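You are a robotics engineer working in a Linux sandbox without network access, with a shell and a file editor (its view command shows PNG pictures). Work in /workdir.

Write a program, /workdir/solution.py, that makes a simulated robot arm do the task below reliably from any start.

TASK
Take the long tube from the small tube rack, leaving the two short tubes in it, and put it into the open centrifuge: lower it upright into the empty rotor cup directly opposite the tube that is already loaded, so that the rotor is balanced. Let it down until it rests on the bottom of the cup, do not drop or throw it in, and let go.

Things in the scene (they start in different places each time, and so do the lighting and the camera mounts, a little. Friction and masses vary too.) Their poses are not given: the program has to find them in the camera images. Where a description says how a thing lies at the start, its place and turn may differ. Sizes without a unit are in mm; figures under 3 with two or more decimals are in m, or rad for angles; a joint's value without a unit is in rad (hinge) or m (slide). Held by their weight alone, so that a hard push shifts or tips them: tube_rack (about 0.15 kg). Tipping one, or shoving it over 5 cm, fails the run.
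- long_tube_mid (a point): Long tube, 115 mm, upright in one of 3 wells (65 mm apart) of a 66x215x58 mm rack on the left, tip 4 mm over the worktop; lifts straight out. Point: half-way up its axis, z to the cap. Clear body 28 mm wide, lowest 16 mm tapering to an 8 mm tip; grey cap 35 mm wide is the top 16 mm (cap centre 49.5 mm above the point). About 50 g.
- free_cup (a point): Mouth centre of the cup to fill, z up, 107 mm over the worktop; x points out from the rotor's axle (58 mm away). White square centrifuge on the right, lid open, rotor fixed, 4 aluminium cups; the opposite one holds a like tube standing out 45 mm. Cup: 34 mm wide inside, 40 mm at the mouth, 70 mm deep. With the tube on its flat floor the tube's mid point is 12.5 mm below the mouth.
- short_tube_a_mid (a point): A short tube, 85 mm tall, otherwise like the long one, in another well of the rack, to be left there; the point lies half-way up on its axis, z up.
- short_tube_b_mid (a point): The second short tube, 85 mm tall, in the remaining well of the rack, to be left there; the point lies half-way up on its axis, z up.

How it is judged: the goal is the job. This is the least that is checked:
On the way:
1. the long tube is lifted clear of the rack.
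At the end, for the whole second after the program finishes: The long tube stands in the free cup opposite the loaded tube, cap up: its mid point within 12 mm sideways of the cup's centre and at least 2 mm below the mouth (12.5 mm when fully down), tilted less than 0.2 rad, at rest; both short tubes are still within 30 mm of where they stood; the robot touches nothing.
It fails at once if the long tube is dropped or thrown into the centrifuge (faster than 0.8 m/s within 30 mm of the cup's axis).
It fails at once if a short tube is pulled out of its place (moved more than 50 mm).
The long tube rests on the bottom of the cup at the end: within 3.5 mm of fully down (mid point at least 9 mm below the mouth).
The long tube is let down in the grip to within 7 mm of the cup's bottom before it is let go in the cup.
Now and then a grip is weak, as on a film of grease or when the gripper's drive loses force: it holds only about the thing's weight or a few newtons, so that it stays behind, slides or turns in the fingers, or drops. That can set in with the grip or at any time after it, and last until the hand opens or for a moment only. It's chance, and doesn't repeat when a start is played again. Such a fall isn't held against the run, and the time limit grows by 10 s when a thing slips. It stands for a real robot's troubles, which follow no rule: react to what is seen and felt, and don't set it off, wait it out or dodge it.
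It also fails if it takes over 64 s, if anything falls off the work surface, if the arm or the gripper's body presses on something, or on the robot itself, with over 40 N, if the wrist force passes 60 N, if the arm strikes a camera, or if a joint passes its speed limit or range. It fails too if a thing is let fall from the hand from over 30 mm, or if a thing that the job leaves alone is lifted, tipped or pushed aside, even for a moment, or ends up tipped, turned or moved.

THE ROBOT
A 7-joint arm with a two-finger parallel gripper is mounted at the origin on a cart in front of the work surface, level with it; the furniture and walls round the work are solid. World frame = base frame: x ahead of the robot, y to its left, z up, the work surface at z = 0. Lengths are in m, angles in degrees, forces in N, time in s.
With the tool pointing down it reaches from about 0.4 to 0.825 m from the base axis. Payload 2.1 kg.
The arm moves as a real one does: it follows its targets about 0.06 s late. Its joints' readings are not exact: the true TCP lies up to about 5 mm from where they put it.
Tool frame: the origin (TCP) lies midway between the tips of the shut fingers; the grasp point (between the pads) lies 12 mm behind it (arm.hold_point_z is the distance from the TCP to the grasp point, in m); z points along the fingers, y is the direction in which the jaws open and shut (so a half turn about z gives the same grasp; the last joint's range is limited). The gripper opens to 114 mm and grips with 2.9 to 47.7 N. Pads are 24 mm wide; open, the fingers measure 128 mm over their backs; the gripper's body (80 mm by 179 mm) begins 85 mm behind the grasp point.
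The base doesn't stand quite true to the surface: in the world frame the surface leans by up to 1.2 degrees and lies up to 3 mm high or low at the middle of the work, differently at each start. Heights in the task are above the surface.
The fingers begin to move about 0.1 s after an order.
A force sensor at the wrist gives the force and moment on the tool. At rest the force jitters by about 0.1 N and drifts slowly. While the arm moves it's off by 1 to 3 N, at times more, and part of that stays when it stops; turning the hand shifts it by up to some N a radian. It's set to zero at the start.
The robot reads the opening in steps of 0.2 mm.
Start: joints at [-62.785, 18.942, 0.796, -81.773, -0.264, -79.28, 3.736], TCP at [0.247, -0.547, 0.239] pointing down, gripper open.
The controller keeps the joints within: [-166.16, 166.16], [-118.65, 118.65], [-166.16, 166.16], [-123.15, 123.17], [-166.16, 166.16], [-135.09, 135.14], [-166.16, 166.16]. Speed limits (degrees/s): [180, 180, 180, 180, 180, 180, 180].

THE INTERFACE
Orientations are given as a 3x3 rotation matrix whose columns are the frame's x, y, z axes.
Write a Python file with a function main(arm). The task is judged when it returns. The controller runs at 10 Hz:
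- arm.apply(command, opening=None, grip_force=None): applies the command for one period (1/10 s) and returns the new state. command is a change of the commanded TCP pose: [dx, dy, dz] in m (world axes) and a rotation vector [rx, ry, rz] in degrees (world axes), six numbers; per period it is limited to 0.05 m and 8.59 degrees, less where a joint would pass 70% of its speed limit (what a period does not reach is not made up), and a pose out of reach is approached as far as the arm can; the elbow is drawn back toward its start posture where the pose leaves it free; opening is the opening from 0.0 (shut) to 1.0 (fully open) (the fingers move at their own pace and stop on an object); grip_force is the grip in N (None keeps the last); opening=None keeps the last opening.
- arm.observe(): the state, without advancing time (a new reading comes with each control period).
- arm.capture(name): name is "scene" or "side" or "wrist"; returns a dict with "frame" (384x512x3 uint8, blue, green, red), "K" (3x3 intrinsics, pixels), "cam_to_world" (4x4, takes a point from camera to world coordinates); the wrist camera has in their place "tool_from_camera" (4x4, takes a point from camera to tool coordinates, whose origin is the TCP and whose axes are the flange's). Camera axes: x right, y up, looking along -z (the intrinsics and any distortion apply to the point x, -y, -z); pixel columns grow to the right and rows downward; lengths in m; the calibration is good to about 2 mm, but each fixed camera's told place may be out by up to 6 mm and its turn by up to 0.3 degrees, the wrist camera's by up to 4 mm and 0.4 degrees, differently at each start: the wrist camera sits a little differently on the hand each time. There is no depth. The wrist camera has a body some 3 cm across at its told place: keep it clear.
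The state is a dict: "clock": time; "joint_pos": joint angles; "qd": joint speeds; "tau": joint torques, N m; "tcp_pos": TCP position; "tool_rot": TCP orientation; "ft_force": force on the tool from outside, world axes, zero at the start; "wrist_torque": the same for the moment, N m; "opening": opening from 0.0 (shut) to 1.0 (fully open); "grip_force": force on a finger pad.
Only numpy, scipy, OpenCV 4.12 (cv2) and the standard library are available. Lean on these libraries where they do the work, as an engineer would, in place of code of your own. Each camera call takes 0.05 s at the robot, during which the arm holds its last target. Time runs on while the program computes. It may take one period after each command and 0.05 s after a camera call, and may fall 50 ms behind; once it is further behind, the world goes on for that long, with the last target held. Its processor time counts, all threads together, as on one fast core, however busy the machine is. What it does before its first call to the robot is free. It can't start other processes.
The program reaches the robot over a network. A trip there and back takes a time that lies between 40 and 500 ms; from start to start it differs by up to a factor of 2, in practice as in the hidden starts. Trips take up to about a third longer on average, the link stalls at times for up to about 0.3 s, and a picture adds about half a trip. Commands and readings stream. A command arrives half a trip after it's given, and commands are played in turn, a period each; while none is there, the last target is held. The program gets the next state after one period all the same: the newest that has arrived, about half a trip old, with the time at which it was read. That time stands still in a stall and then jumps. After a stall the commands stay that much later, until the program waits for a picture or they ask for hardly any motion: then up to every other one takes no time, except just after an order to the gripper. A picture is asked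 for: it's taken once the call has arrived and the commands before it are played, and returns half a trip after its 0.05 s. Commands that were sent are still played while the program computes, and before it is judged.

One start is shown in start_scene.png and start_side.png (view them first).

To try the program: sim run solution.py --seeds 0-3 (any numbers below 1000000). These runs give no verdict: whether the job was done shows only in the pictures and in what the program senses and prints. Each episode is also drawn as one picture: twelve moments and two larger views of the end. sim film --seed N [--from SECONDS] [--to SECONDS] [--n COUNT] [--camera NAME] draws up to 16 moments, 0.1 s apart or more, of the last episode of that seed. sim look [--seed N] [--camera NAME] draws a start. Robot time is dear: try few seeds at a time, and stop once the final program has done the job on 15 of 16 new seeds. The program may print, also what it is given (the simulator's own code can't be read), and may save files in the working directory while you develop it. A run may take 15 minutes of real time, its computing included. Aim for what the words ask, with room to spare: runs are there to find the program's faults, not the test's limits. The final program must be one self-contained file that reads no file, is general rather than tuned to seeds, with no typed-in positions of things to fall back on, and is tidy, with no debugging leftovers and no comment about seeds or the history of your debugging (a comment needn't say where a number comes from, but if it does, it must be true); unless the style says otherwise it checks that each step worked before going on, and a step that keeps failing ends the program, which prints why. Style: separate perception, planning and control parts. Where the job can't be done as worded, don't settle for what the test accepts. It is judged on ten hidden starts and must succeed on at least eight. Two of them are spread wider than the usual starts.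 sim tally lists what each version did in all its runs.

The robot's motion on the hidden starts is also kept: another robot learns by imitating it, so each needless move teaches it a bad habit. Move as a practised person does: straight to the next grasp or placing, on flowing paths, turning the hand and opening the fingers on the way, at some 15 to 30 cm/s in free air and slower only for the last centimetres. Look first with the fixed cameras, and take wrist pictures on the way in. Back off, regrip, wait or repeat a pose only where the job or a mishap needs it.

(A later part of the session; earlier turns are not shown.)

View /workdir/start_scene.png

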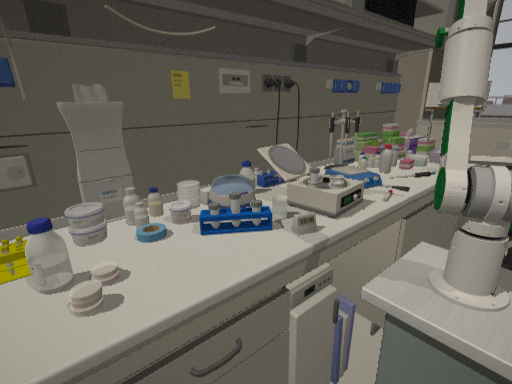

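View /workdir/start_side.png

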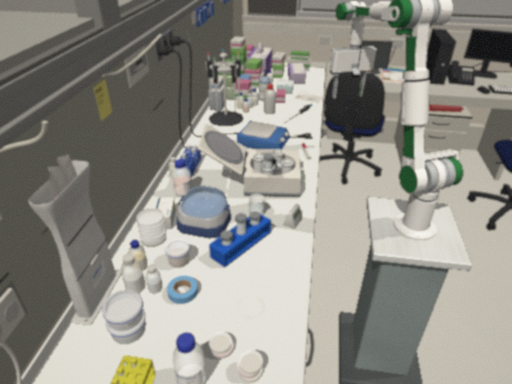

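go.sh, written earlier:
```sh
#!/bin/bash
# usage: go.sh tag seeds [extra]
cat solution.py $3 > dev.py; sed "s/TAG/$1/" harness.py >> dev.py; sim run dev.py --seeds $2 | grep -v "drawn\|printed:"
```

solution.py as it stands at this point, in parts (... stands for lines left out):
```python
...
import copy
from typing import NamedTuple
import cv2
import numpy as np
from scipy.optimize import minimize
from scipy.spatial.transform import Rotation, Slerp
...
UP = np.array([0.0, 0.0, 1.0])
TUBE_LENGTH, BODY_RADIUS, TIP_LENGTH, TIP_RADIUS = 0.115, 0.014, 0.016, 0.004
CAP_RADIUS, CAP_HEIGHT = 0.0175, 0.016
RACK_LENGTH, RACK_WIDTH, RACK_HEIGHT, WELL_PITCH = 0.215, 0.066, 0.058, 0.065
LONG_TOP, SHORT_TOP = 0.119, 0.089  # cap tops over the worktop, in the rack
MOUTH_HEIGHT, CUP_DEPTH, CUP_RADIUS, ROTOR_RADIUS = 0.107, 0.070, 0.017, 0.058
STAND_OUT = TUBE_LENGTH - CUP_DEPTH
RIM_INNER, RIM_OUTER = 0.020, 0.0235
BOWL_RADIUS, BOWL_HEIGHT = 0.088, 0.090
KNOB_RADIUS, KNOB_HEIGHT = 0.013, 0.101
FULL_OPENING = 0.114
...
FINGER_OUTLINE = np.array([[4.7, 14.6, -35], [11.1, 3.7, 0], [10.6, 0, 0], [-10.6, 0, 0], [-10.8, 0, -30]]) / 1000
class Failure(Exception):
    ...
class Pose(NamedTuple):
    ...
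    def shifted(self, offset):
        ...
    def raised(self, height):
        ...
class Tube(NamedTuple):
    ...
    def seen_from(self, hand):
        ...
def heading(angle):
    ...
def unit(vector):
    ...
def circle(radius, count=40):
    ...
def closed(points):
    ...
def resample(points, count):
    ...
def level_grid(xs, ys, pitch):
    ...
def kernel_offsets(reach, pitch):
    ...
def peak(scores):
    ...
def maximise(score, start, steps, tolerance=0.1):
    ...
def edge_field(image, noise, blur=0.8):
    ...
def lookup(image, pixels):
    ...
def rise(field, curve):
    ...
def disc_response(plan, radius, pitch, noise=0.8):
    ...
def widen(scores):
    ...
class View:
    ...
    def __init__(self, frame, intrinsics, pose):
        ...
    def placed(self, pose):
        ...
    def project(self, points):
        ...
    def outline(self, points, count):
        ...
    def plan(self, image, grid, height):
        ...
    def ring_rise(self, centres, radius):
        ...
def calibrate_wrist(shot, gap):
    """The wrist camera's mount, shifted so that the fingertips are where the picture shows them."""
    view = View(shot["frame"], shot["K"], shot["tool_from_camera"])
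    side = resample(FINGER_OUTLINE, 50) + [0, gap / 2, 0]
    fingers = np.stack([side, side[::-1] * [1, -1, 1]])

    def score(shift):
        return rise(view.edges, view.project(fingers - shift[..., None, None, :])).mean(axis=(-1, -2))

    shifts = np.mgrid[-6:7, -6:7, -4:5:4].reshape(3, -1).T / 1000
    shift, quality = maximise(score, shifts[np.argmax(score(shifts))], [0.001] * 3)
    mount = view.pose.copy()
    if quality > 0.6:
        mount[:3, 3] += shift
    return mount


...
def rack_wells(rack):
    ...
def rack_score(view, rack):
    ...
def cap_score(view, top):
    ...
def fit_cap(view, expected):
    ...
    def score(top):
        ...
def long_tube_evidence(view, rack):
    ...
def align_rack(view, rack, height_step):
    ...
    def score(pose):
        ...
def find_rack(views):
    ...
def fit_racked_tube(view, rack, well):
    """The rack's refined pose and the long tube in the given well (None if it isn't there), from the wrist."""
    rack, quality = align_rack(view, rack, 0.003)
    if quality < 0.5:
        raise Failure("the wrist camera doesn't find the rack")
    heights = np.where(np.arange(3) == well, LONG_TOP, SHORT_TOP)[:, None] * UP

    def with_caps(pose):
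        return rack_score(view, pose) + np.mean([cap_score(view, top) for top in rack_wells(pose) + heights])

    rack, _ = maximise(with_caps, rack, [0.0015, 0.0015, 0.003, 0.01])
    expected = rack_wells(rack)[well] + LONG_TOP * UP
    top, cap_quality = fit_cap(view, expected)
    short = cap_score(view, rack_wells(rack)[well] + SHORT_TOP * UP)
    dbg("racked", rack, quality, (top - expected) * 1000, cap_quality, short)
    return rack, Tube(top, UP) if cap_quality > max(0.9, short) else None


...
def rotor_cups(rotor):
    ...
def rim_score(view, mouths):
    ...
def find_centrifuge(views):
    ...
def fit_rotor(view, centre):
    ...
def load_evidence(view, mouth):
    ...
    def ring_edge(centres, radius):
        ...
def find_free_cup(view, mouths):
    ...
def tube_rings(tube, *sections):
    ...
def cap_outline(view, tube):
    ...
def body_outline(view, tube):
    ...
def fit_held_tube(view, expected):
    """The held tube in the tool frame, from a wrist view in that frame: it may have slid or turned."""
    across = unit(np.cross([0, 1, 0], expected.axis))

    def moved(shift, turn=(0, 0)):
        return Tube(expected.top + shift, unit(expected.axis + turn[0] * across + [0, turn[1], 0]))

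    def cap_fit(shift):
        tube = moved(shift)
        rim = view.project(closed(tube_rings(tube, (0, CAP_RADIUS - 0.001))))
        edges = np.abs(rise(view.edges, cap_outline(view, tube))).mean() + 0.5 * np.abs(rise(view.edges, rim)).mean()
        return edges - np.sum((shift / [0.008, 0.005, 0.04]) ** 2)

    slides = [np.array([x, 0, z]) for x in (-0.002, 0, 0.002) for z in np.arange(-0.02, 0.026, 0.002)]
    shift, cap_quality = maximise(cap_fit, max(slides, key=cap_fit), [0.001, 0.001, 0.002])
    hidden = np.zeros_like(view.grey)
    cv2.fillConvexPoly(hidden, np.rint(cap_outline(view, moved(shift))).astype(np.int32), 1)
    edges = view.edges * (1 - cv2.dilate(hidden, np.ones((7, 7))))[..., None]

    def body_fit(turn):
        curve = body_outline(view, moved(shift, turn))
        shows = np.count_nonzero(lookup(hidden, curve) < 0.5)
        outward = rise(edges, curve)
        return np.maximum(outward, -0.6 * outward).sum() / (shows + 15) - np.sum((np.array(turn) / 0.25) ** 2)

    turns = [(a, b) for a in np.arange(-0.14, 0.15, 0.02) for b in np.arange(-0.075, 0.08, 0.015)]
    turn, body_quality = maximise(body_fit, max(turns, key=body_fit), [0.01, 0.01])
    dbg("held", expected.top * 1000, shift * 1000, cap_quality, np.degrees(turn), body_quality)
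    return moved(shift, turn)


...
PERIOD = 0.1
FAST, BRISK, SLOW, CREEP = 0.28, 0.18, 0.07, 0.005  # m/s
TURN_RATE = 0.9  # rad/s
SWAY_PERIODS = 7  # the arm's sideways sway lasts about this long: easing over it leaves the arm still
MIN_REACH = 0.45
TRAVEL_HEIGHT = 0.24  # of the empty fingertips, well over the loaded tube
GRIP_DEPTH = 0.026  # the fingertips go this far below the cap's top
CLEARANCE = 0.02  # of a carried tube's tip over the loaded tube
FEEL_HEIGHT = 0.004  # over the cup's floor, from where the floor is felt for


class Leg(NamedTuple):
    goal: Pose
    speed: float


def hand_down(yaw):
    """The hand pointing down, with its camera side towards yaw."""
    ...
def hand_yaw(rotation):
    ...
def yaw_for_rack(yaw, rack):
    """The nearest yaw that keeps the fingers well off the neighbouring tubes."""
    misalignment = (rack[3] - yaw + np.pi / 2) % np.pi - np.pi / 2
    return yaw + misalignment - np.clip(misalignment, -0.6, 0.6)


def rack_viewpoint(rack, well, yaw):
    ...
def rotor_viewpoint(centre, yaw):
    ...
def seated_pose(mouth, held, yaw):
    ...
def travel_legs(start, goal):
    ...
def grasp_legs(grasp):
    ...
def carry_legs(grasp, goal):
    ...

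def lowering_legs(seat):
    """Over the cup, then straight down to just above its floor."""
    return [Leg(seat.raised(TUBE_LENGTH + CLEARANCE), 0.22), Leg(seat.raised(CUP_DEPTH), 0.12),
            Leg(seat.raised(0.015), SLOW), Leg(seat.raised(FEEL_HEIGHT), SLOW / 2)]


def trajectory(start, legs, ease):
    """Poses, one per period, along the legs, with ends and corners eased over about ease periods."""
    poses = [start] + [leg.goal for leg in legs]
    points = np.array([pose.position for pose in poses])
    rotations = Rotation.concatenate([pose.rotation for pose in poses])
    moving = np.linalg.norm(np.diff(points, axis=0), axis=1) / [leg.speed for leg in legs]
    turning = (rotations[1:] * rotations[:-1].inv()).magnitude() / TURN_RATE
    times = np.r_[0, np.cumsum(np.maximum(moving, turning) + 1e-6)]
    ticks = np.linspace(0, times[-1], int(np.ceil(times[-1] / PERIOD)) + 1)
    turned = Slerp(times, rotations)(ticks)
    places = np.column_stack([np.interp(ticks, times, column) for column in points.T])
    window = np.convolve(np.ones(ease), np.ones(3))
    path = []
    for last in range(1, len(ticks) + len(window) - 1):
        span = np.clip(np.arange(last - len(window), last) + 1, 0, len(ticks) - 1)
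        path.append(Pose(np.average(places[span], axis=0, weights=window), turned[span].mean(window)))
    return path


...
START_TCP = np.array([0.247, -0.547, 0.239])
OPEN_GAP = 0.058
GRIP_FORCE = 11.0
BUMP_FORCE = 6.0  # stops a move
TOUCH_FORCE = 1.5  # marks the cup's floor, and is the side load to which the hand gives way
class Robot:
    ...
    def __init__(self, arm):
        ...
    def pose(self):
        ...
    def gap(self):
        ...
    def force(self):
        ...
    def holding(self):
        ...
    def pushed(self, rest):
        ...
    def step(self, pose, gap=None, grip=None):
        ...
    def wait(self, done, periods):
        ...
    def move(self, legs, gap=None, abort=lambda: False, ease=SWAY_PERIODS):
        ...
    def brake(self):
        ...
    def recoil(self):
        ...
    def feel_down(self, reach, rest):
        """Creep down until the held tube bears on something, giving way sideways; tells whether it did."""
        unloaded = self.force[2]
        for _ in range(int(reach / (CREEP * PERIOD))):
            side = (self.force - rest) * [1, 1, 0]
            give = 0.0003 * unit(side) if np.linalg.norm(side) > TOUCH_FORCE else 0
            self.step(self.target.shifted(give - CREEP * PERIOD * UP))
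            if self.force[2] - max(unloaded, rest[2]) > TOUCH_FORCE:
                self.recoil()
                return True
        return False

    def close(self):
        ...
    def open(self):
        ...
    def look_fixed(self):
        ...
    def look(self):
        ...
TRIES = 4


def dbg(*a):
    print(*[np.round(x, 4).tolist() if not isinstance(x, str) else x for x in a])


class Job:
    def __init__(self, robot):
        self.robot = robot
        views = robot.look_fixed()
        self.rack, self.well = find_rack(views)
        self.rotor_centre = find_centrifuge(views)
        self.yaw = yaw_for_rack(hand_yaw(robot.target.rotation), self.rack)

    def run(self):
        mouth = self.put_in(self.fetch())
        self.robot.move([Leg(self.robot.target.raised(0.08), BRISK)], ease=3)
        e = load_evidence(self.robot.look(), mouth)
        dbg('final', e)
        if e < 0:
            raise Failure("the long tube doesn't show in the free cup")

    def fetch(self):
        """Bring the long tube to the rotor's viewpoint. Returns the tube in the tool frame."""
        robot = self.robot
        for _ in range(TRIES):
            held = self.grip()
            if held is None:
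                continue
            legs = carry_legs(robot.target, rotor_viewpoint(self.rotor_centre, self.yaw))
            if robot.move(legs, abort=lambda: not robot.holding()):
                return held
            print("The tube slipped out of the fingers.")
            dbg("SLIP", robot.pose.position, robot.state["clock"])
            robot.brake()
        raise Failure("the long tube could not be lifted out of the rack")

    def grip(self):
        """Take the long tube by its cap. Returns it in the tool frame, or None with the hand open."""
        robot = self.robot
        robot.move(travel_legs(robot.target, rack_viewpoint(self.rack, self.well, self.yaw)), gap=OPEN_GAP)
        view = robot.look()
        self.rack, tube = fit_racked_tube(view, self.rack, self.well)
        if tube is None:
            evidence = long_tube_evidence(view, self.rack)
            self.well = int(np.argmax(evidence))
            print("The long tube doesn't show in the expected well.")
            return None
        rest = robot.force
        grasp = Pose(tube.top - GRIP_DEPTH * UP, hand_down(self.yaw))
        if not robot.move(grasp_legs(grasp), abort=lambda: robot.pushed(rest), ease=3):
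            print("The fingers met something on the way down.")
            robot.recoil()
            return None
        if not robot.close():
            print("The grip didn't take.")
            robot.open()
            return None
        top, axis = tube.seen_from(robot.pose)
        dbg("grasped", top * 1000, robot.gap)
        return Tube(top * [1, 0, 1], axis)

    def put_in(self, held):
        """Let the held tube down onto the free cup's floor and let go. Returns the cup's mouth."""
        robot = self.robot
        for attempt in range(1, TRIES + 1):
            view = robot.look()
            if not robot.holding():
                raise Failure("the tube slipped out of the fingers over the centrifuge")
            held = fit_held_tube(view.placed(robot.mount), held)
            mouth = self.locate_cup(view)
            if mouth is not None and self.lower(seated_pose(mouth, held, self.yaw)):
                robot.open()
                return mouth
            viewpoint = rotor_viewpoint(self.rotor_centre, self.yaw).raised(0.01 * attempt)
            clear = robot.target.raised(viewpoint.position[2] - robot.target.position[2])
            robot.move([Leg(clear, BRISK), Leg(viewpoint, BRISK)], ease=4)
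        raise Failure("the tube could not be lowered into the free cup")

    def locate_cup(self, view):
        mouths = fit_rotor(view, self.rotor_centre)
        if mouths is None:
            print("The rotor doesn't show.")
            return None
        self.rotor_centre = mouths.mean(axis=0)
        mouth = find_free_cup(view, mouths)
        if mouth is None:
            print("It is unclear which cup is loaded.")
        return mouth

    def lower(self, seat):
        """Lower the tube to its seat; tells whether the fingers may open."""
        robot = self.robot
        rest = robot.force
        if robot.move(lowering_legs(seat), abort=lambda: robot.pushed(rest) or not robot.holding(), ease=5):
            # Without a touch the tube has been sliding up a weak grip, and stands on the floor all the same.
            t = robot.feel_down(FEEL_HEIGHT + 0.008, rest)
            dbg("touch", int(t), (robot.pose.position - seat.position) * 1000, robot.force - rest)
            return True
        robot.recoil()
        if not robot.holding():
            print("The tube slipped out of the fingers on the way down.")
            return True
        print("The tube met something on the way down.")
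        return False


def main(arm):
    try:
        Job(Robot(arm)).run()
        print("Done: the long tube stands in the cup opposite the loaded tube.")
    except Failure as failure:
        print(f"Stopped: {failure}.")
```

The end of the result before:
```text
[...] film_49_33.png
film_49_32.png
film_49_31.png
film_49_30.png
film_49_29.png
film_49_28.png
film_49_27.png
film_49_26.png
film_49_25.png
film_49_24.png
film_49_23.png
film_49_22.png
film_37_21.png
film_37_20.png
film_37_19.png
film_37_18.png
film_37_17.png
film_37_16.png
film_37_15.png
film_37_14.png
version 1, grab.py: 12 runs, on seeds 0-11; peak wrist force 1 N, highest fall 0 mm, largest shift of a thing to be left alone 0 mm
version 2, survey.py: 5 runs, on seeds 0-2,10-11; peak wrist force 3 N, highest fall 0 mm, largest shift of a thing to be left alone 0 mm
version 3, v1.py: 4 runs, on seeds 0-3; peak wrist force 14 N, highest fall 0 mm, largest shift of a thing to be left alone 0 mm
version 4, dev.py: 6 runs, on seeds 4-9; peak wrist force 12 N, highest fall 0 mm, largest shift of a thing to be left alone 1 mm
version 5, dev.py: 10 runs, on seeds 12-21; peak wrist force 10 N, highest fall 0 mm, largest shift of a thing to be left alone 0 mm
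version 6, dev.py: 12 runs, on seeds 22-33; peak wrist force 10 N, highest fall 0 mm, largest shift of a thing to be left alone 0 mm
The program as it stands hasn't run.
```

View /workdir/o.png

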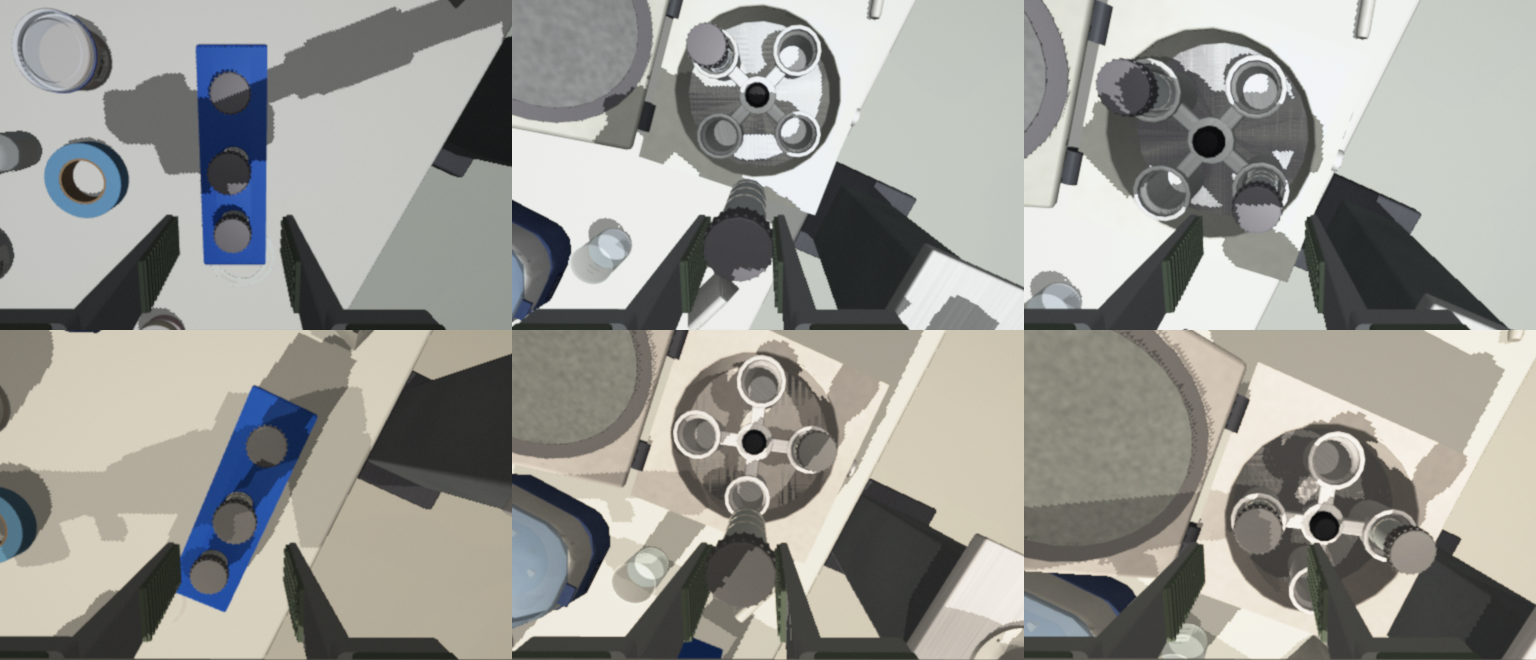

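```bash
cd /workdir; python3 - <<'E'
import re
s=open('solution.py').read()
def rep(a,b):
    global s
    assert s.count(a)==1,a
    s=s.replace(a,b)
s=s[:s.index("TRIES = 4")]+'''TRIES = 4


class Job:
    """The steps of the task, each checked before the next, and what is known of the scene."""

    def __init__(self, robot):
        self.robot = robot
        views = robot.look_fixed()
        self.rack, self.well = find_rack(views)
        self.rotor_centre = find_centrifuge(views)
        self.yaw = yaw_for_rack(hand_yaw(robot.target.rotation), self.rack)

    def run(self):
        robot = self.robot
        mouth = self.put_in(self.fetch())
        robot.move([Leg(robot.target.raised(0.08), BRISK)], ease=3)
        if not any(load_evidence(robot.look(), mouth) > 0 for _ in range(2)):
            raise Failure("the long tube doesn't show in the free cup")

    def fetch(self):
        """Bring the long tube to the rotor's viewpoint. Returns the tube in the tool frame."""
        robot = self.robot
        for _ in range(TRIES):
            held = self.grip()
            if held is None:
                continue
            grasp = robot.target
            legs = carry_legs(grasp, rotor_viewpoint(self.rotor_centre, self.yaw))
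            if robot.move(legs, abort=lambda: not robot.holding()):
                return held
            lost_at = robot.pose.position
            robot.brake()
            if np.linalg.norm((lost_at - grasp.position)[:2]) > RACK_LENGTH / 2:
                raise Failure("the tube slipped out of the fingers between the rack and the centrifuge")
            print("The tube slipped out of the fingers over the rack.")
        raise Failure("the long tube could not be taken from the rack")

    def grip(self):
        """Take the long tube by its cap. Returns it in the tool frame, or None with the hand open."""
        robot = self.robot
        robot.move(travel_legs(robot.target, rack_viewpoint(self.rack, self.well, self.yaw)), gap=OPEN_GAP)
        view = robot.look()
        self.rack, tube = fit_racked_tube(view, self.rack, self.well)
        if tube is None:
            print("The long tube doesn't show in the expected well.")
            evidence = long_tube_evidence(view, self.rack)
            if evidence.max() > 0:
                self.well = int(np.argmax(evidence))
            return None
        rest = robot.force
        grasp = Pose(tube.top - GRIP_DEPTH * UP, hand_down(self.yaw))
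        if not robot.move(grasp_legs(grasp), abort=lambda: robot.pushed(rest), ease=3):
            print("The fingers met something on the way down.")
            robot.recoil()
            return None
        if not robot.close():
            print("The grip didn't take.")
            robot.open()
            return None
        top, axis = tube.seen_from(robot.pose)
        return Tube(top * [1, 0, 1], axis)  # the jaws centre the cap between them

    def put_in(self, held):
        """Let the held tube down onto the free cup's floor and let go. Returns the cup's mouth."""
        robot = self.robot
        for attempt in range(TRIES):
            if attempt:
                viewpoint = rotor_viewpoint(self.rotor_centre, self.yaw).raised(0.01 * attempt)
                robot.move(back_out_legs(robot.target, viewpoint))
            view = robot.look()
            if not robot.holding():
                raise Failure("the tube slipped out of the fingers over the centrifuge")
            held = fit_held_tube(view.placed(robot.mount), held)
            mouth = self.locate_cup(view)
            if mouth is not None and self.lower(seated_pose(mouth, held, self.yaw)):
                robot.open()
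                return mouth
        raise Failure("the tube could not be lowered into the free cup")

    def locate_cup(self, view):
        mouths = fit_rotor(view, self.rotor_centre)
        if mouths is None:
            print("The rotor doesn't show.")
            return None
        self.rotor_centre = mouths.mean(axis=0)
        mouth = find_free_cup(view, mouths)
        if mouth is None:
            print("It is unclear which cup is loaded.")
        return mouth

    def lower(self, seat):
        """Lower the tube to its seat; tells whether the fingers may open."""
        robot = self.robot
        rest = robot.force
        if robot.move(lowering_legs(seat), abort=lambda: robot.pushed(rest) or not robot.holding(), ease=5):
            if not robot.feel_down(FEEL_HEIGHT + FLOOR_DOUBT, rest):
                print("The hand went past the floor's depth without a push: the tube slid up in a weak grip.")
            return True
        at_floor = robot.pose.position[2] - seat.position[2] < FLOOR_DOUBT and robot.force[2] - rest[2] > TOUCH_FORCE
        robot.recoil()
        if not robot.holding():
            print("The tube slipped out of the fingers on the way down.")
            return True
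        if not at_floor:
            print("The tube met something on the way down.")
        return at_floor


def main(arm):
    try:
        Job(Robot(arm)).run()
        print("Done: the long tube stands in the cup opposite the loaded tube.")
    except Failure as failure:
        print(f"Stopped: {failure}.")
'''
s=re.sub(r'^ +dbg\(.*\n','',s,flags=re.M)
rep('''FEEL_HEIGHT = 0.004  # over the cup's floor, from where the floor is felt for
''','''FEEL_HEIGHT = 0.004  # over the cup's floor, from where the floor is felt for
FLOOR_DOUBT = 0.007  # how far the floor may lie from where it is expected
MAX_TWIST = 2.5  # of the hand from facing away from the base, within the last joint's range
''')
rep('''    """The nearest yaw that keeps the fingers well off the neighbouring tubes."""''','''    """The nearest yaw that keeps the fingers well off the neighbouring tubes, as far as the wrist allows."""''')
rep('''    return yaw + misalignment - np.clip(misalignment, -0.6, 0.6)
''','''    bearing = np.arctan2(rack[1], rack[0])
    return max(yaw + misalignment - np.clip(misalignment, -0.6, 0.6), bearing - MAX_TWIST)
''')
rep('''def trajectory(''','''def back_out_legs(start, viewpoint):
    """Straight up out of the cup, then over to the viewpoint."""
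    return [Leg(start.raised(viewpoint.position[2] - start.position[2]), BRISK), Leg(viewpoint, BRISK)]


def trajectory(''')
rep('''            if self.force[2] - max(unloaded, rest[2]) > TOUCH_FORCE:
''','''            weak = self.state["grip_force"] < 0.85 * GRIP_FORCE  # then the tube slides before it pushes much
            if self.force[2] - max(unloaded, rest[2]) > TOUCH_FORCE * (0.6 if weak else 1):
''')
rep('''    rack, quality = align_rack(view, rack, 0.003)
    if quality < 0.5:
        raise Failure("the wrist camera doesn't find the rack")
''','''    aligned, quality = align_rack(view, rack, 0.003)
    if quality < 0.5:
        return rack, None
''')
rep("maximise(with_caps, rack,","maximise(with_caps, aligned,")
rep('''    expected = rack_wells(rack)[well] + LONG_TOP * UP
    top, cap_quality = fit_cap(view, expected)
''','''    top, cap_quality = fit_cap(view, rack_wells(rack)[well] + LONG_TOP * UP)
''')
rep("    return rack, Tube(top, UP) if cap_quality > max(0.9, short) else None","    return rack, (Tube(top, UP) if cap_quality > max(0.9, short) else None)")
rep("shift, cap_quality = maximise(cap_fit","shift, _ = maximise(cap_fit")
rep("turn, body_quality = maximise","turn, _ = maximise")
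rep('''    """The wrist camera's mount, shifted so that the fingertips are where the picture shows them."""''','''    """The wrist camera's mount, shifted so that the fingertips are where the picture shows them, if it does."""''')
rep('''    def cap_fit(shift):
''','''    def cap_fit(shift):  # both fits pay for straying from what is expected
''')
open('solution.py','w').write(s)
E
cat > f1.py <<'E'

# fault: tube stays behind on the first lift, and second grip is 12 mm shallower than believed
_close, _step, _grip, _fit = Robot.close, Robot.step, Job.grip, fit_held_tube
S_ = dict(n=0, z=None)
def close(self):
    S_['n'] += 1
    if S_['n'] == 2: self.move([Leg(self.target.raised(0.012), 0.05)]); self.wait(lambda: False, 4)
    ok = _close(self)
    if S_['n'] == 1: _step(self, self.target, 0.042); S_['z'] = self.target.position[2]
    return ok
def step(self, pose, gap=None, grip=None):
    if S_['z'] is not None and pose.position[2] > S_['z'] + 0.035: gap = 0.0; S_['z'] = None; S_['real'] = True
    _step(self, pose, gap, grip)
    if S_['n'] == 1 and self.state['opening'] > 0.3 and not S_.get('gone'): self.state = dict(self.state, opening=0.305)
    elif S_['n'] == 1: S_['gone'] = True
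def grip(self):
    h = _grip(self)
    if S_['n'] == 2: print('true', h.top); h = Tube(h.top - [0, 0, 0.012], h.axis)
    return h
def fit_held_tube(v, e):
    h = _fit(v, e); print('held', e.top, h.top, h.axis); return h
Robot.close, Robot.step, Job.grip = close, step, grip
E
cat > f2.py <<'E'

# fault: wrong well guessed at first, first aim 22 mm off (onto the rim)
_loc, _find = Job.locate_cup, find_rack
S_ = dict(n=0)
def find_rack(v):
    r, w = _find(v); return r, (w + 1) % 3
def loc(self, view):
    m = _loc(self, view); S_['n'] += 1
    return m + 0.0215 * unit(m - self.rotor_centre) if S_['n'] == 1 else m
Job.locate_cup = loc
E
./go.sh f1 40-41 f1.py; ./go.sh f2 42-43 f2.py
```

```text
seed 40: ran (26.48 s, 0.57 s of it while the program computed)
  peaks (forces smoothed over 0.04 s; joint_speed as a share of its limit): {'wrist_N': 7.85, 'joint_speed': 0.23}
    The tube slipped out of the fingers over the rack.
    true [ 0.0001564  -0.         -0.01381999]
    held [ 0.0001564  -0.         -0.02581999] [-0.0011576   0.00038718 -0.01244912] [-0.01831442  0.05249214 -0.99845338]
    Done: the long tube stands in the cup opposite the loaded tube.
    saved data/r_f1_69688.pkl
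seed 41: ran (25.76 s, 0.49 s of it while the program computed)
  peaks (forces smoothed over 0.04 s; joint_speed as a share of its limit): {'wrist_N': 8.99, 'joint_speed': 0.28}
    The tube slipped out of the fingers over the rack.
    true [ 0.00018164 -0.         -0.01392232]
    held [ 0.00018164 -0.         -0.02592232] [ 0.00077782 -0.00044558 -0.01395347] [-0.00977448 -0.01739085 -0.99980099]
    Done: the long tube stands in the cup opposite the loaded tube.
    saved data/r_f1_41560.pkl
2 run
seed 42: ran (22.28 s, 0.53 s of it while the program computed)
  peaks (forces smoothed over 0.04 s; joint_speed as a share of its limit): {'wrist_N': 23.23, 'joint_speed': 0.29}
    The long tube doesn't show in the expected well.
    The tube met something on the way down.
    Done: the long tube stands in the cup opposite the loaded tube.
    saved data/r_f2_48307.pkl
seed 43: ran (25.29 s, 0.63 s of it while the program computed)
  peaks (forces smoothed over 0.04 s; joint_speed as a share of its limit): {'wrist_N': 20.55, 'joint_speed': 0.33}
    The long tube doesn't show in the expected well.
    The tube met something on the way down.
    Done: the long tube stands in the cup opposite the loaded tube.
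    saved data/r_f2_95089.pkl
2 run
```

```bash
cd /workdir; sed -n 1,60p solution.py; sed -n '/Perception: the rack/,/Perception: the centrifuge/p' solution.py; grep -n "dbg\|seed" solution.py; awk 'length>120' solution.py; python3 -m pyflakes solution.py 2>&1 | head; sim run solution.py --seeds 100-107 | grep -v "printed:"
```

```text
"""Move the long tube from the rack into the centrifuge cup opposite the loaded tube.

Perception fits outlines of known size to the pictures, planning turns the results into hand
poses and smooth paths, control plays them under force and grip guards, and the job ties it together.
Lengths are in m, angles in rad, forces in N.
"""
import copy
from typing import NamedTuple

import cv2
import numpy as np
from scipy.optimize import minimize
from scipy.spatial.transform import Rotation, Slerp

cv2.setNumThreads(1)

UP = np.array([0.0, 0.0, 1.0])

TUBE_LENGTH, BODY_RADIUS, TIP_LENGTH, TIP_RADIUS = 0.115, 0.014, 0.016, 0.004
CAP_RADIUS, CAP_HEIGHT = 0.0175, 0.016
RACK_LENGTH, RACK_WIDTH, RACK_HEIGHT, WELL_PITCH = 0.215, 0.066, 0.058, 0.065
LONG_TOP, SHORT_TOP = 0.119, 0.089  # cap tops over the worktop, in the rack
MOUTH_HEIGHT, CUP_DEPTH, CUP_RADIUS, ROTOR_RADIUS = 0.107, 0.070, 0.017, 0.058
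STAND_OUT = TUBE_LENGTH - CUP_DEPTH
RIM_INNER, RIM_OUTER = 0.020, 0.0235
BOWL_RADIUS, BOWL_HEIGHT = 0.088, 0.090
KNOB_RADIUS, KNOB_HEIGHT = 0.013, 0.101
FULL_OPENING = 0.114
# One fingertip's silhouette for the wrist camera, in the tool frame with the jaws shut.
FINGER_OUTLINE = np.array([[4.7, 14.6, -35], [11.1, 3.7, 0], [10.6, 0, 0], [-10.6, 0, 0], [-10.8, 0, -30]]) / 1000


class Failure(Exception):
    """A step could not be done."""


class Pose(NamedTuple):
    position: np.ndarray
    rotation: Rotation

    def shifted(self, offset):
        return Pose(self.position + offset, self.rotation)

    def raised(self, height):
        return self.shifted(height * UP)


class Tube(NamedTuple):
    """The centre of a tube's cap top, and its unit axis from the tip towards the cap."""
    top: np.ndarray
    axis: np.ndarray

    def seen_from(self, hand):
        back = hand.rotation.inv()
        return Tube(back.apply(self.top - hand.position), back.apply(self.axis))


def heading(angle):
    return np.array([np.cos(angle), np.sin(angle), 0.0])

# ---------------------------------------------------------------- Perception: the rack
# A rack's pose is (x, y, z, yaw) of the centre of its underside.

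def rack_wells(rack):
    return np.outer([-1, 0, 1], heading(rack[3]) * WELL_PITCH) + rack[:3]


def rack_score(view, rack):
    along, across = heading(rack[3]) * RACK_LENGTH / 2, heading(rack[3] + np.pi / 2) * RACK_WIDTH / 2
    base = np.array([along + across, across - along, -along - across, along - across]) + rack[:3]
    return -rise(view.blue_edges, view.outline(np.vstack([base, base + RACK_HEIGHT * UP]), 160)).mean()


def cap_score(view, top):
    """Edge strength on the silhouette of an upright cap."""
    ring = circle(CAP_RADIUS, 20) + top
    curve = view.outline(np.vstack([ring, ring - CAP_HEIGHT * UP]), 40)
    return np.maximum(np.abs(rise(view.edges, curve)), rise(view.blue_edges, curve)).mean()


def fit_cap(view, expected):
    """The top of a standing tube's cap, which may lean a little from where it is expected, and its score."""
    def score(top):
        return cap_score(view, top)

    leans = level_grid((-0.004, 0.005), (-0.004, 0.005), 0.002).reshape(-1, 3)
    return maximise(score, max(expected + leans, key=score), [0.001, 0.001, 0])


def long_tube_evidence(view, rack):
    """For each well, how much better a long tube fits there than a short one."""
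    return np.array([cap_score(view, well + LONG_TOP * UP) - cap_score(view, well + SHORT_TOP * UP)
                     for well in rack_wells(rack)])


def align_rack(view, rack, height_step):
    """Move a rough rack pose onto the rack's blue outline. Returns (pose, score)."""
    def score(pose):
        return rack_score(view, pose)

    for turn in (np.pi / 2, 0):
        slides = np.outer(np.arange(-0.026, 0.027, 0.002), [*heading(rack[3] + turn), 0])
        rack, quality = maximise(score, max(rack + slides, key=score), [0.002, 0.002, height_step, 0.03], 0.2)
    return rack, quality


def find_rack(views):
    """The rack's pose and the index of the long tube's well, from the fixed cameras."""
    pitch = 0.005
    grid = level_grid((0.25, 0.85), (-0.05, 0.65), pitch)
    blue = np.mean([view.plan(view.blue, grid, z) for view in views for z in (0.005, 0.03, 0.055)], axis=0)
    dx, dy = kernel_offsets(0.13, pitch)
    yaws = np.radians(np.arange(0, 180, 7.5))
    scores = []
    for yaw in yaws:
        beyond = np.maximum(np.abs(dx * np.cos(yaw) + dy * np.sin(yaw)) - RACK_LENGTH / 2,
                            np.abs(dy * np.cos(yaw) - dx * np.sin(yaw)) - RACK_WIDTH / 2)
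        inside, border = beyond < 0, (beyond >= 0) & (beyond < 0.015)
        scores.append(cv2.filter2D(blue, -1, inside / inside.sum() - 0.6 * border / border.sum()))
    k, i, j = peak(np.array(scores))
    rack = np.r_[grid[i, j], yaws[k]]
    for _ in range(2):
        racks, qualities = zip(*(align_rack(view, rack, 0) for view in views))
        rack = racks[np.argmax(qualities)]
    if max(qualities) < 0.4:
        raise Failure("the fixed cameras show no tube rack")
    evidence = sum(long_tube_evidence(view, rack) for view, rack in zip(views, racks))
    return np.average(racks, axis=0, weights=np.square(qualities)), int(np.argmax(evidence))


def fit_racked_tube(view, rack, well):
    """The rack's refined pose and the long tube in the given well (None if it isn't there), from the wrist."""
    aligned, quality = align_rack(view, rack, 0.003)
    if quality < 0.5:
        return rack, None
    heights = np.where(np.arange(3) == well, LONG_TOP, SHORT_TOP)[:, None] * UP

    def with_caps(pose):
        return rack_score(view, pose) + np.mean([cap_score(view, top) for top in rack_wells(pose) + heights])

    rack, _ = maximise(with_caps, aligned, [0.0015, 0.0015, 0.003, 0.01])
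    top, cap_quality = fit_cap(view, rack_wells(rack)[well] + LONG_TOP * UP)
    short = cap_score(view, rack_wells(rack)[well] + SHORT_TOP * UP)
    return rack, (Tube(top, UP) if cap_quality > max(0.9, short) else None)


# ---------------------------------------------------------------- Perception: the centrifuge
seed 100: ran (19.29 s, 0.42 s of it while the program computed)
  peaks (forces smoothed over 0.04 s; joint_speed as a share of its limit): {'wrist_N': 5.33, 'joint_speed': 0.22}
    Done: the long tube stands in the cup opposite the loaded tube.
seed 101: ran (18.26 s, 0.53 s of it while the program computed)
  peaks (forces smoothed over 0.04 s; joint_speed as a share of its limit): {'wrist_N': 3.77, 'joint_speed': 0.32}
    Done: the long tube stands in the cup opposite the loaded tube.
seed 102: ran (20.4 s, 0.48 s of it while the program computed)
  peaks (forces smoothed over 0.04 s; joint_speed as a share of its limit): {'wrist_N': 9.34, 'joint_speed': 0.37}
    Done: the long tube stands in the cup opposite the loaded tube.
seed 103: ran (19.57 s, 0.46 s of it while the program computed)
  peaks (forces smoothed over 0.04 s; joint_speed as a share of its limit): {'wrist_N': 0.8, 'joint_speed': 0.2}
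    The hand went past the floor's depth without a push: the tube slid up in a weak grip.
    Done: the long tube stands in the cup opposite the loaded tube.
seed 104: ran (18.42 s, 0.53 s of it while the program computed)
  peaks (forces smoothed over 0.04 s; joint_speed as a share of its limit): {'wrist_N': 7.93, 'joint_speed': 0.2}
    Done: the long tube stands in the cup opposite the loaded tube.
seed 105: ran (18.73 s, 0.56 s of it while the program computed)
  peaks (forces smoothed over 0.04 s; joint_speed as a share of its limit): {'wrist_N': 7.28, 'joint_speed': 0.37}
    Done: the long tube stands in the cup opposite the loaded tube.
seed 106: ran (19.11 s, 0.95 s of it while the program computed)
  peaks (forces smoothed over 0.04 s; joint_speed as a share of its limit): {'wrist_N': 3.61, 'joint_speed': 0.27}
    Done: the long tube stands in the cup opposite the loaded tube.
seed 107: ran (19.23 s, 0.36 s of it while the program computed)
  peaks (forces smoothed over 0.04 s; joint_speed as a share of its limit): {'wrist_N': 6.07, 'joint_speed': 0.33}
    Done: the long tube stands in the cup opposite the loaded tube.
seed 100 drawn, picture: /workdir/pics/film_61_100.png
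seed 101 drawn, picture: /workdir/pics/film_61_101.png
seed 102 drawn, picture: /workdir/pics/film_61_102.png
seed 103 drawn, picture: /workdir/pics/film_61_103.png
seed 104 drawn, picture: /workdir/pics/film_61_104.png
seed 105 drawn, picture: /workdir/pics/film_61_105.png
seed 106 drawn, picture: /workdir/pics/film_61_106.png
seed 107 drawn, picture: /workdir/pics/film_61_107.png
8 run
```

```bash
cd /workdir; sim run solution.py --seeds 108-115 | grep -v "printed:\|drawn"; python3 - <<'E'
import cv2,glob,numpy as np
t=[]
for s in range(100,116):
    im=cv2.imread(sorted(glob.glob(f'pics/film_*_{s}.png'))[-1])[675:]
    t.append(cv2.resize(im,None,fx=.55,fy=.55,interpolation=cv2.INTER_AREA))
t+= [t[0]*0]*2
cv2.imwrite('o.png',np.vstack([np.hstack(t[i:i+3]) for i in range(0,18,3)]))
E
sim tally | tail -5; sim film --seed 103 --from 11 --to 19.5 --n 16 --camera wrist
```

View /workdir/o.png

```text
seed 108: ran (19.79 s, 0.39 s of it while the program computed)
  peaks (forces smoothed over 0.04 s; joint_speed as a share of its limit): {'wrist_N': 10.01, 'joint_speed': 0.21}
    Done: the long tube stands in the cup opposite the loaded tube.
seed 109: ran (17.94 s, 0.35 s of it while the program computed)
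  peaks (forces smoothed over 0.04 s; joint_speed as a share of its limit): {'wrist_N': 6.24, 'joint_speed': 0.21}
    Done: the long tube stands in the cup opposite the loaded tube.
seed 110: ran (18.79 s, 0.47 s of it while the program computed)
  peaks (forces smoothed over 0.04 s; joint_speed as a share of its limit): {'wrist_N': 8.09, 'joint_speed': 0.2}
    Done: the long tube stands in the cup opposite the loaded tube.
seed 111: ran (17.53 s, 0.47 s of it while the program computed)
  peaks (forces smoothed over 0.04 s; joint_speed as a share of its limit): {'wrist_N': 7.39, 'joint_speed': 0.23}
    Done: the long tube stands in the cup opposite the loaded tube.
seed 112: ran (17.86 s, 0.31 s of it while the program computed)
  peaks (forces smoothed over 0.04 s; joint_speed as a share of its limit): {'wrist_N': 5.5, 'joint_speed': 0.29}
    Done: the long tube stands in the cup opposite the loaded tube.
seed 113: ran (17.32 s, 0.42 s of it while the program computed)
  peaks (forces smoothed over 0.04 s; joint_speed as a share of its limit): {'wrist_N': 7.01, 'joint_speed': 0.31}
    Done: the long tube stands in the cup opposite the loaded tube.
seed 114: ran (17.35 s, 0.5 s of it while the program computed)
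  peaks (forces smoothed over 0.04 s; joint_speed as a share of its limit): {'wrist_N': 7.18, 'joint_speed': 0.21}
    Done: the long tube stands in the cup opposite the loaded tube.
seed 115: ran (19.14 s, 0.45 s of it while the program computed)
  peaks (forces smoothed over 0.04 s; joint_speed as a share of its limit): {'wrist_N': 9.04, 'joint_speed': 0.21}
    Done: the long tube stands in the cup opposite the loaded tube.
8 run
version 5, dev.py: 10 runs, on seeds 12-21; peak wrist force 10 N, highest fall 0 mm, largest shift of a thing to be left alone 0 mm
version 6, dev.py: 12 runs, on seeds 22-33; peak wrist force 10 N, highest fall 0 mm, largest shift of a thing to be left alone 0 mm
version 7, dev.py: 2 runs, on seeds 40-41; peak wrist force 9 N, highest fall 0 mm, largest shift of a thing to be left alone 0 mm
version 8, dev.py: 2 runs, on seeds 42-43; peak wrist force 23 N, highest fall 3 mm, largest shift of a thing to be left alone 0 mm
version 9, solution.py as it stands: 16 runs, on seeds 100-115; peak wrist force 10 N, highest fall 0 mm, largest shift of a thing to be left alone 0 mm
picture: /workdir/pics/part_0_103.png
```

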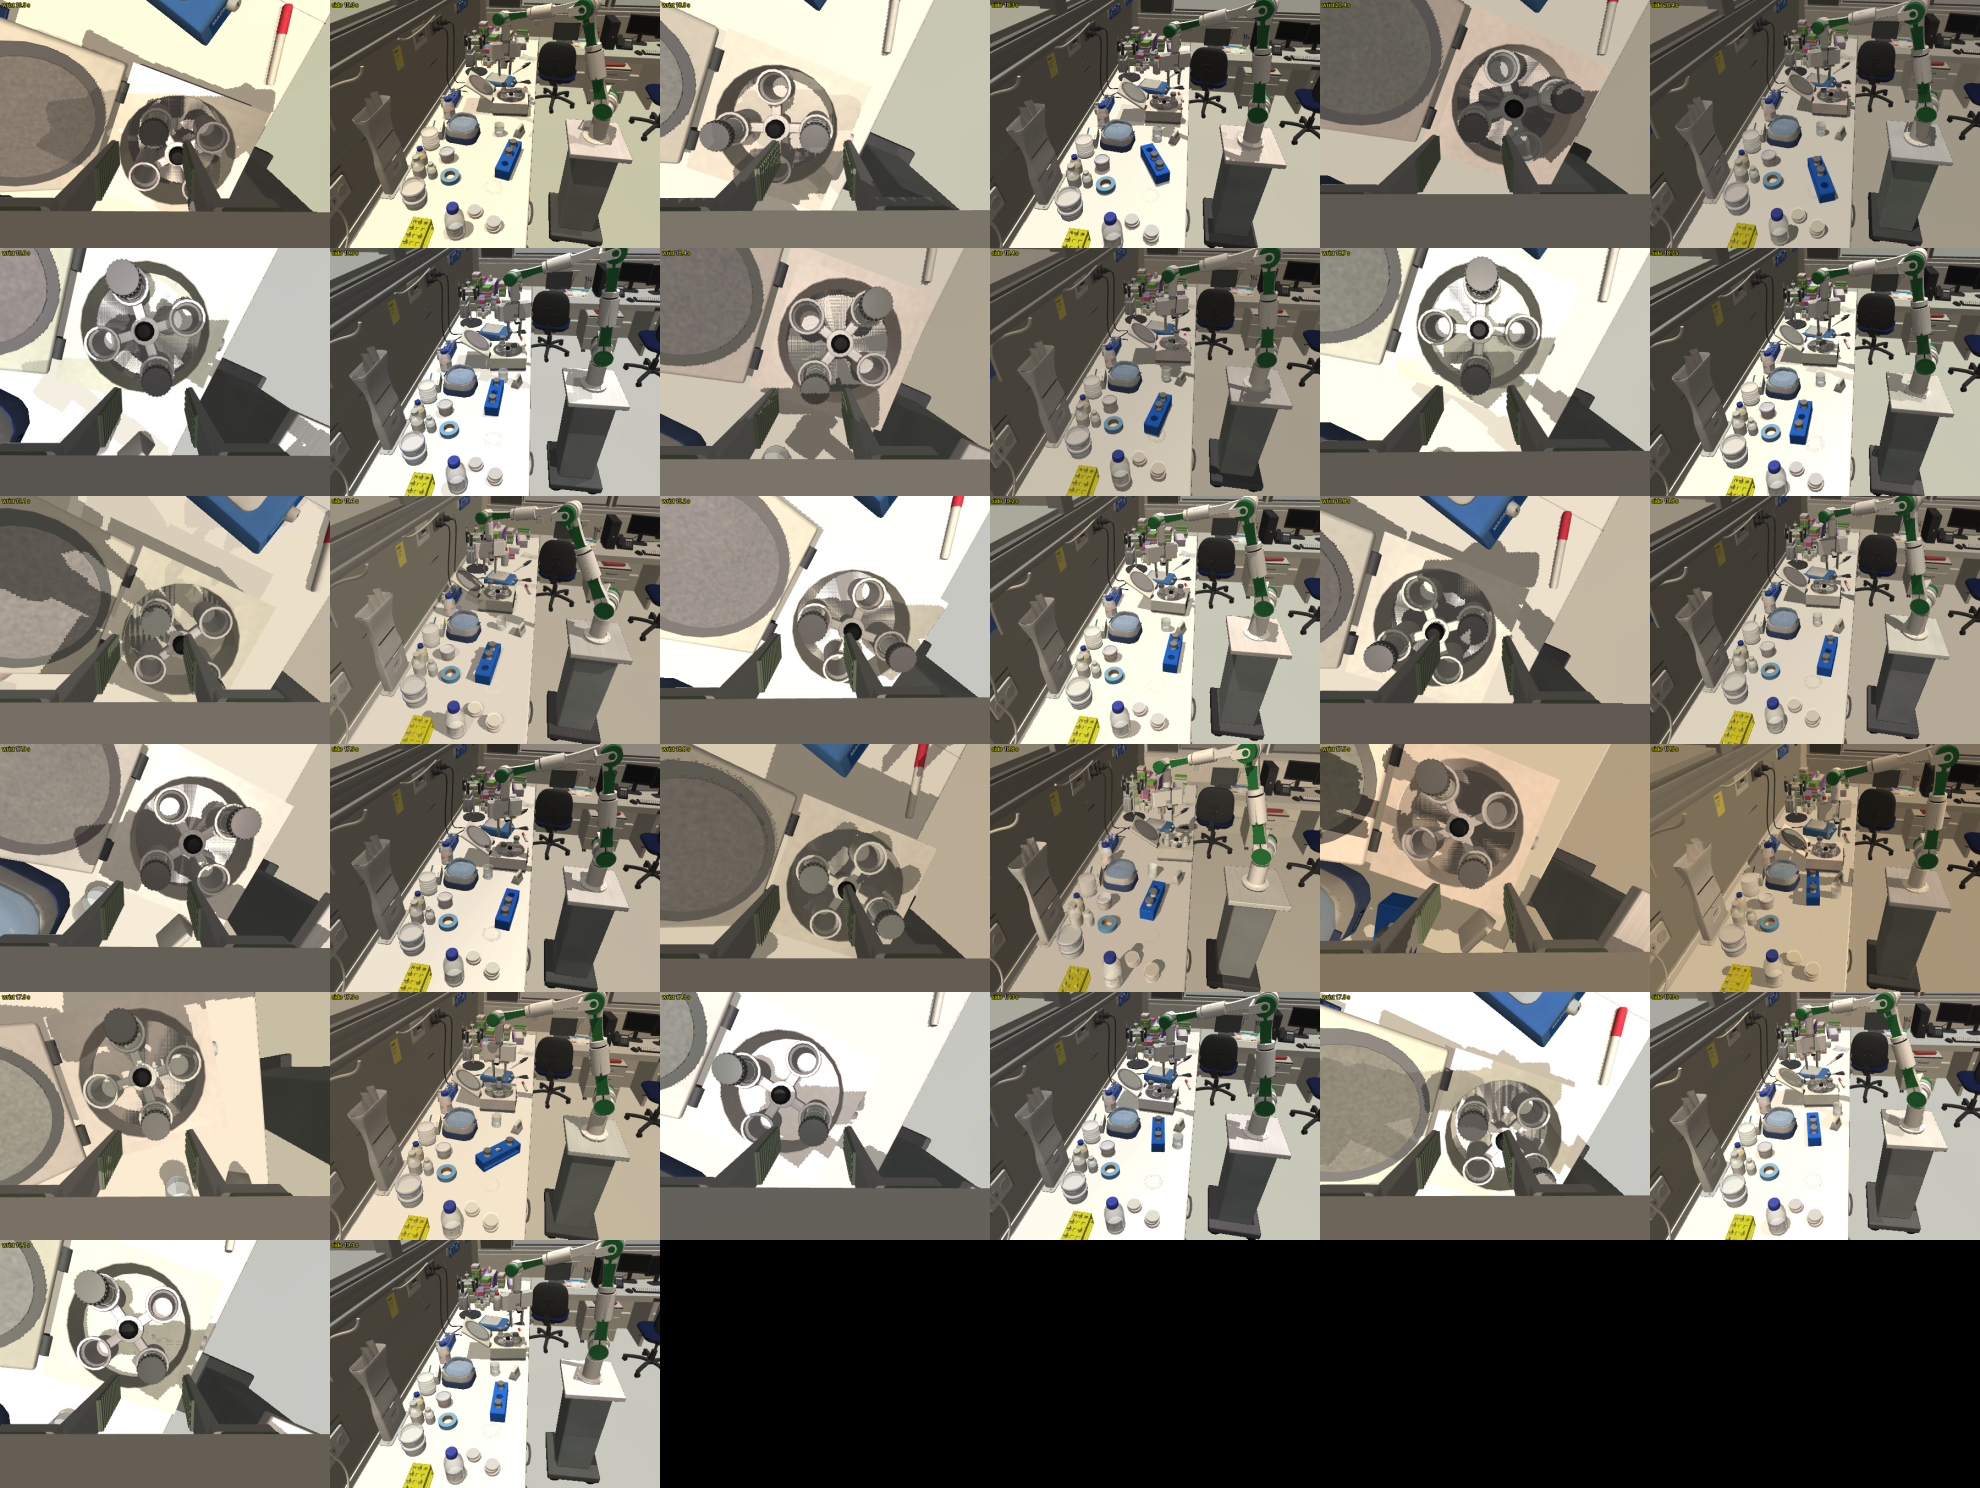

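View /workdir/pics/part_0_103.png

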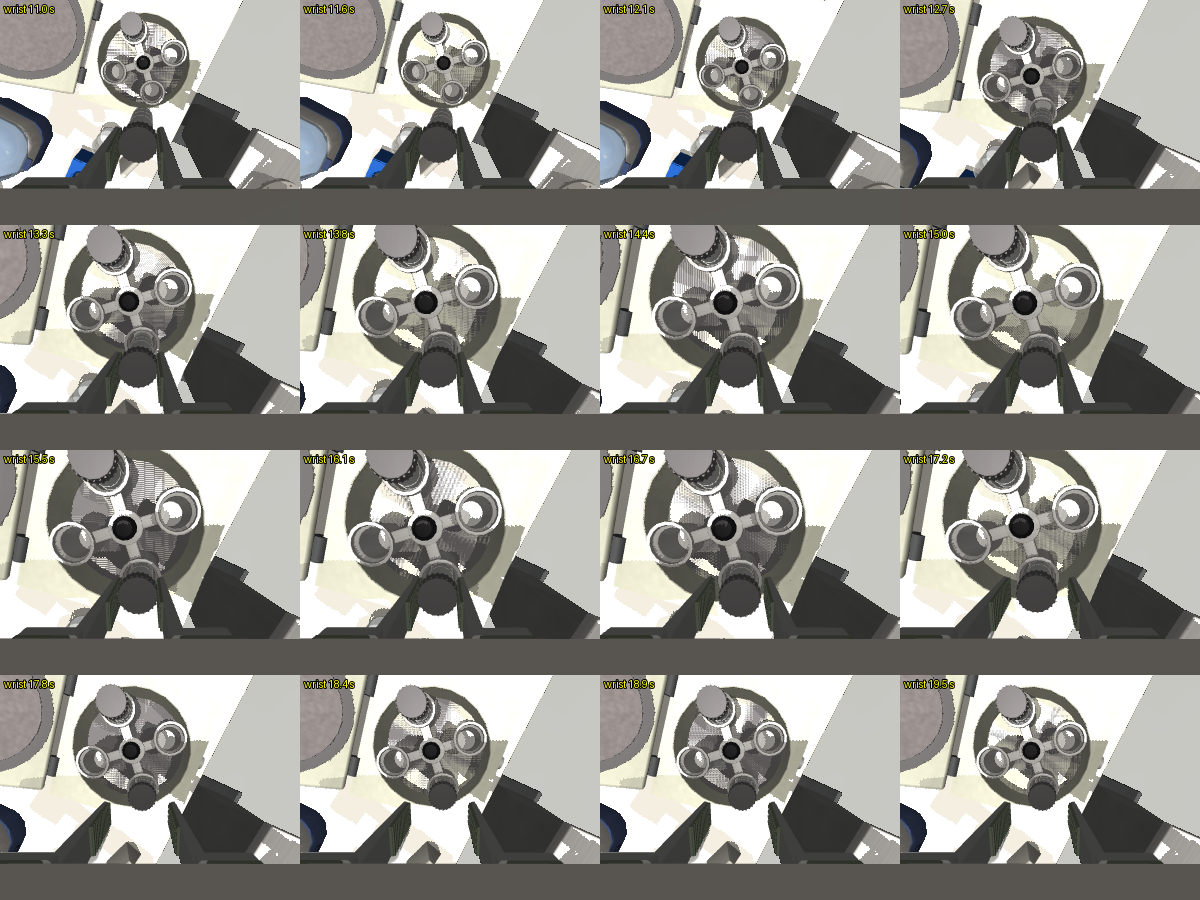

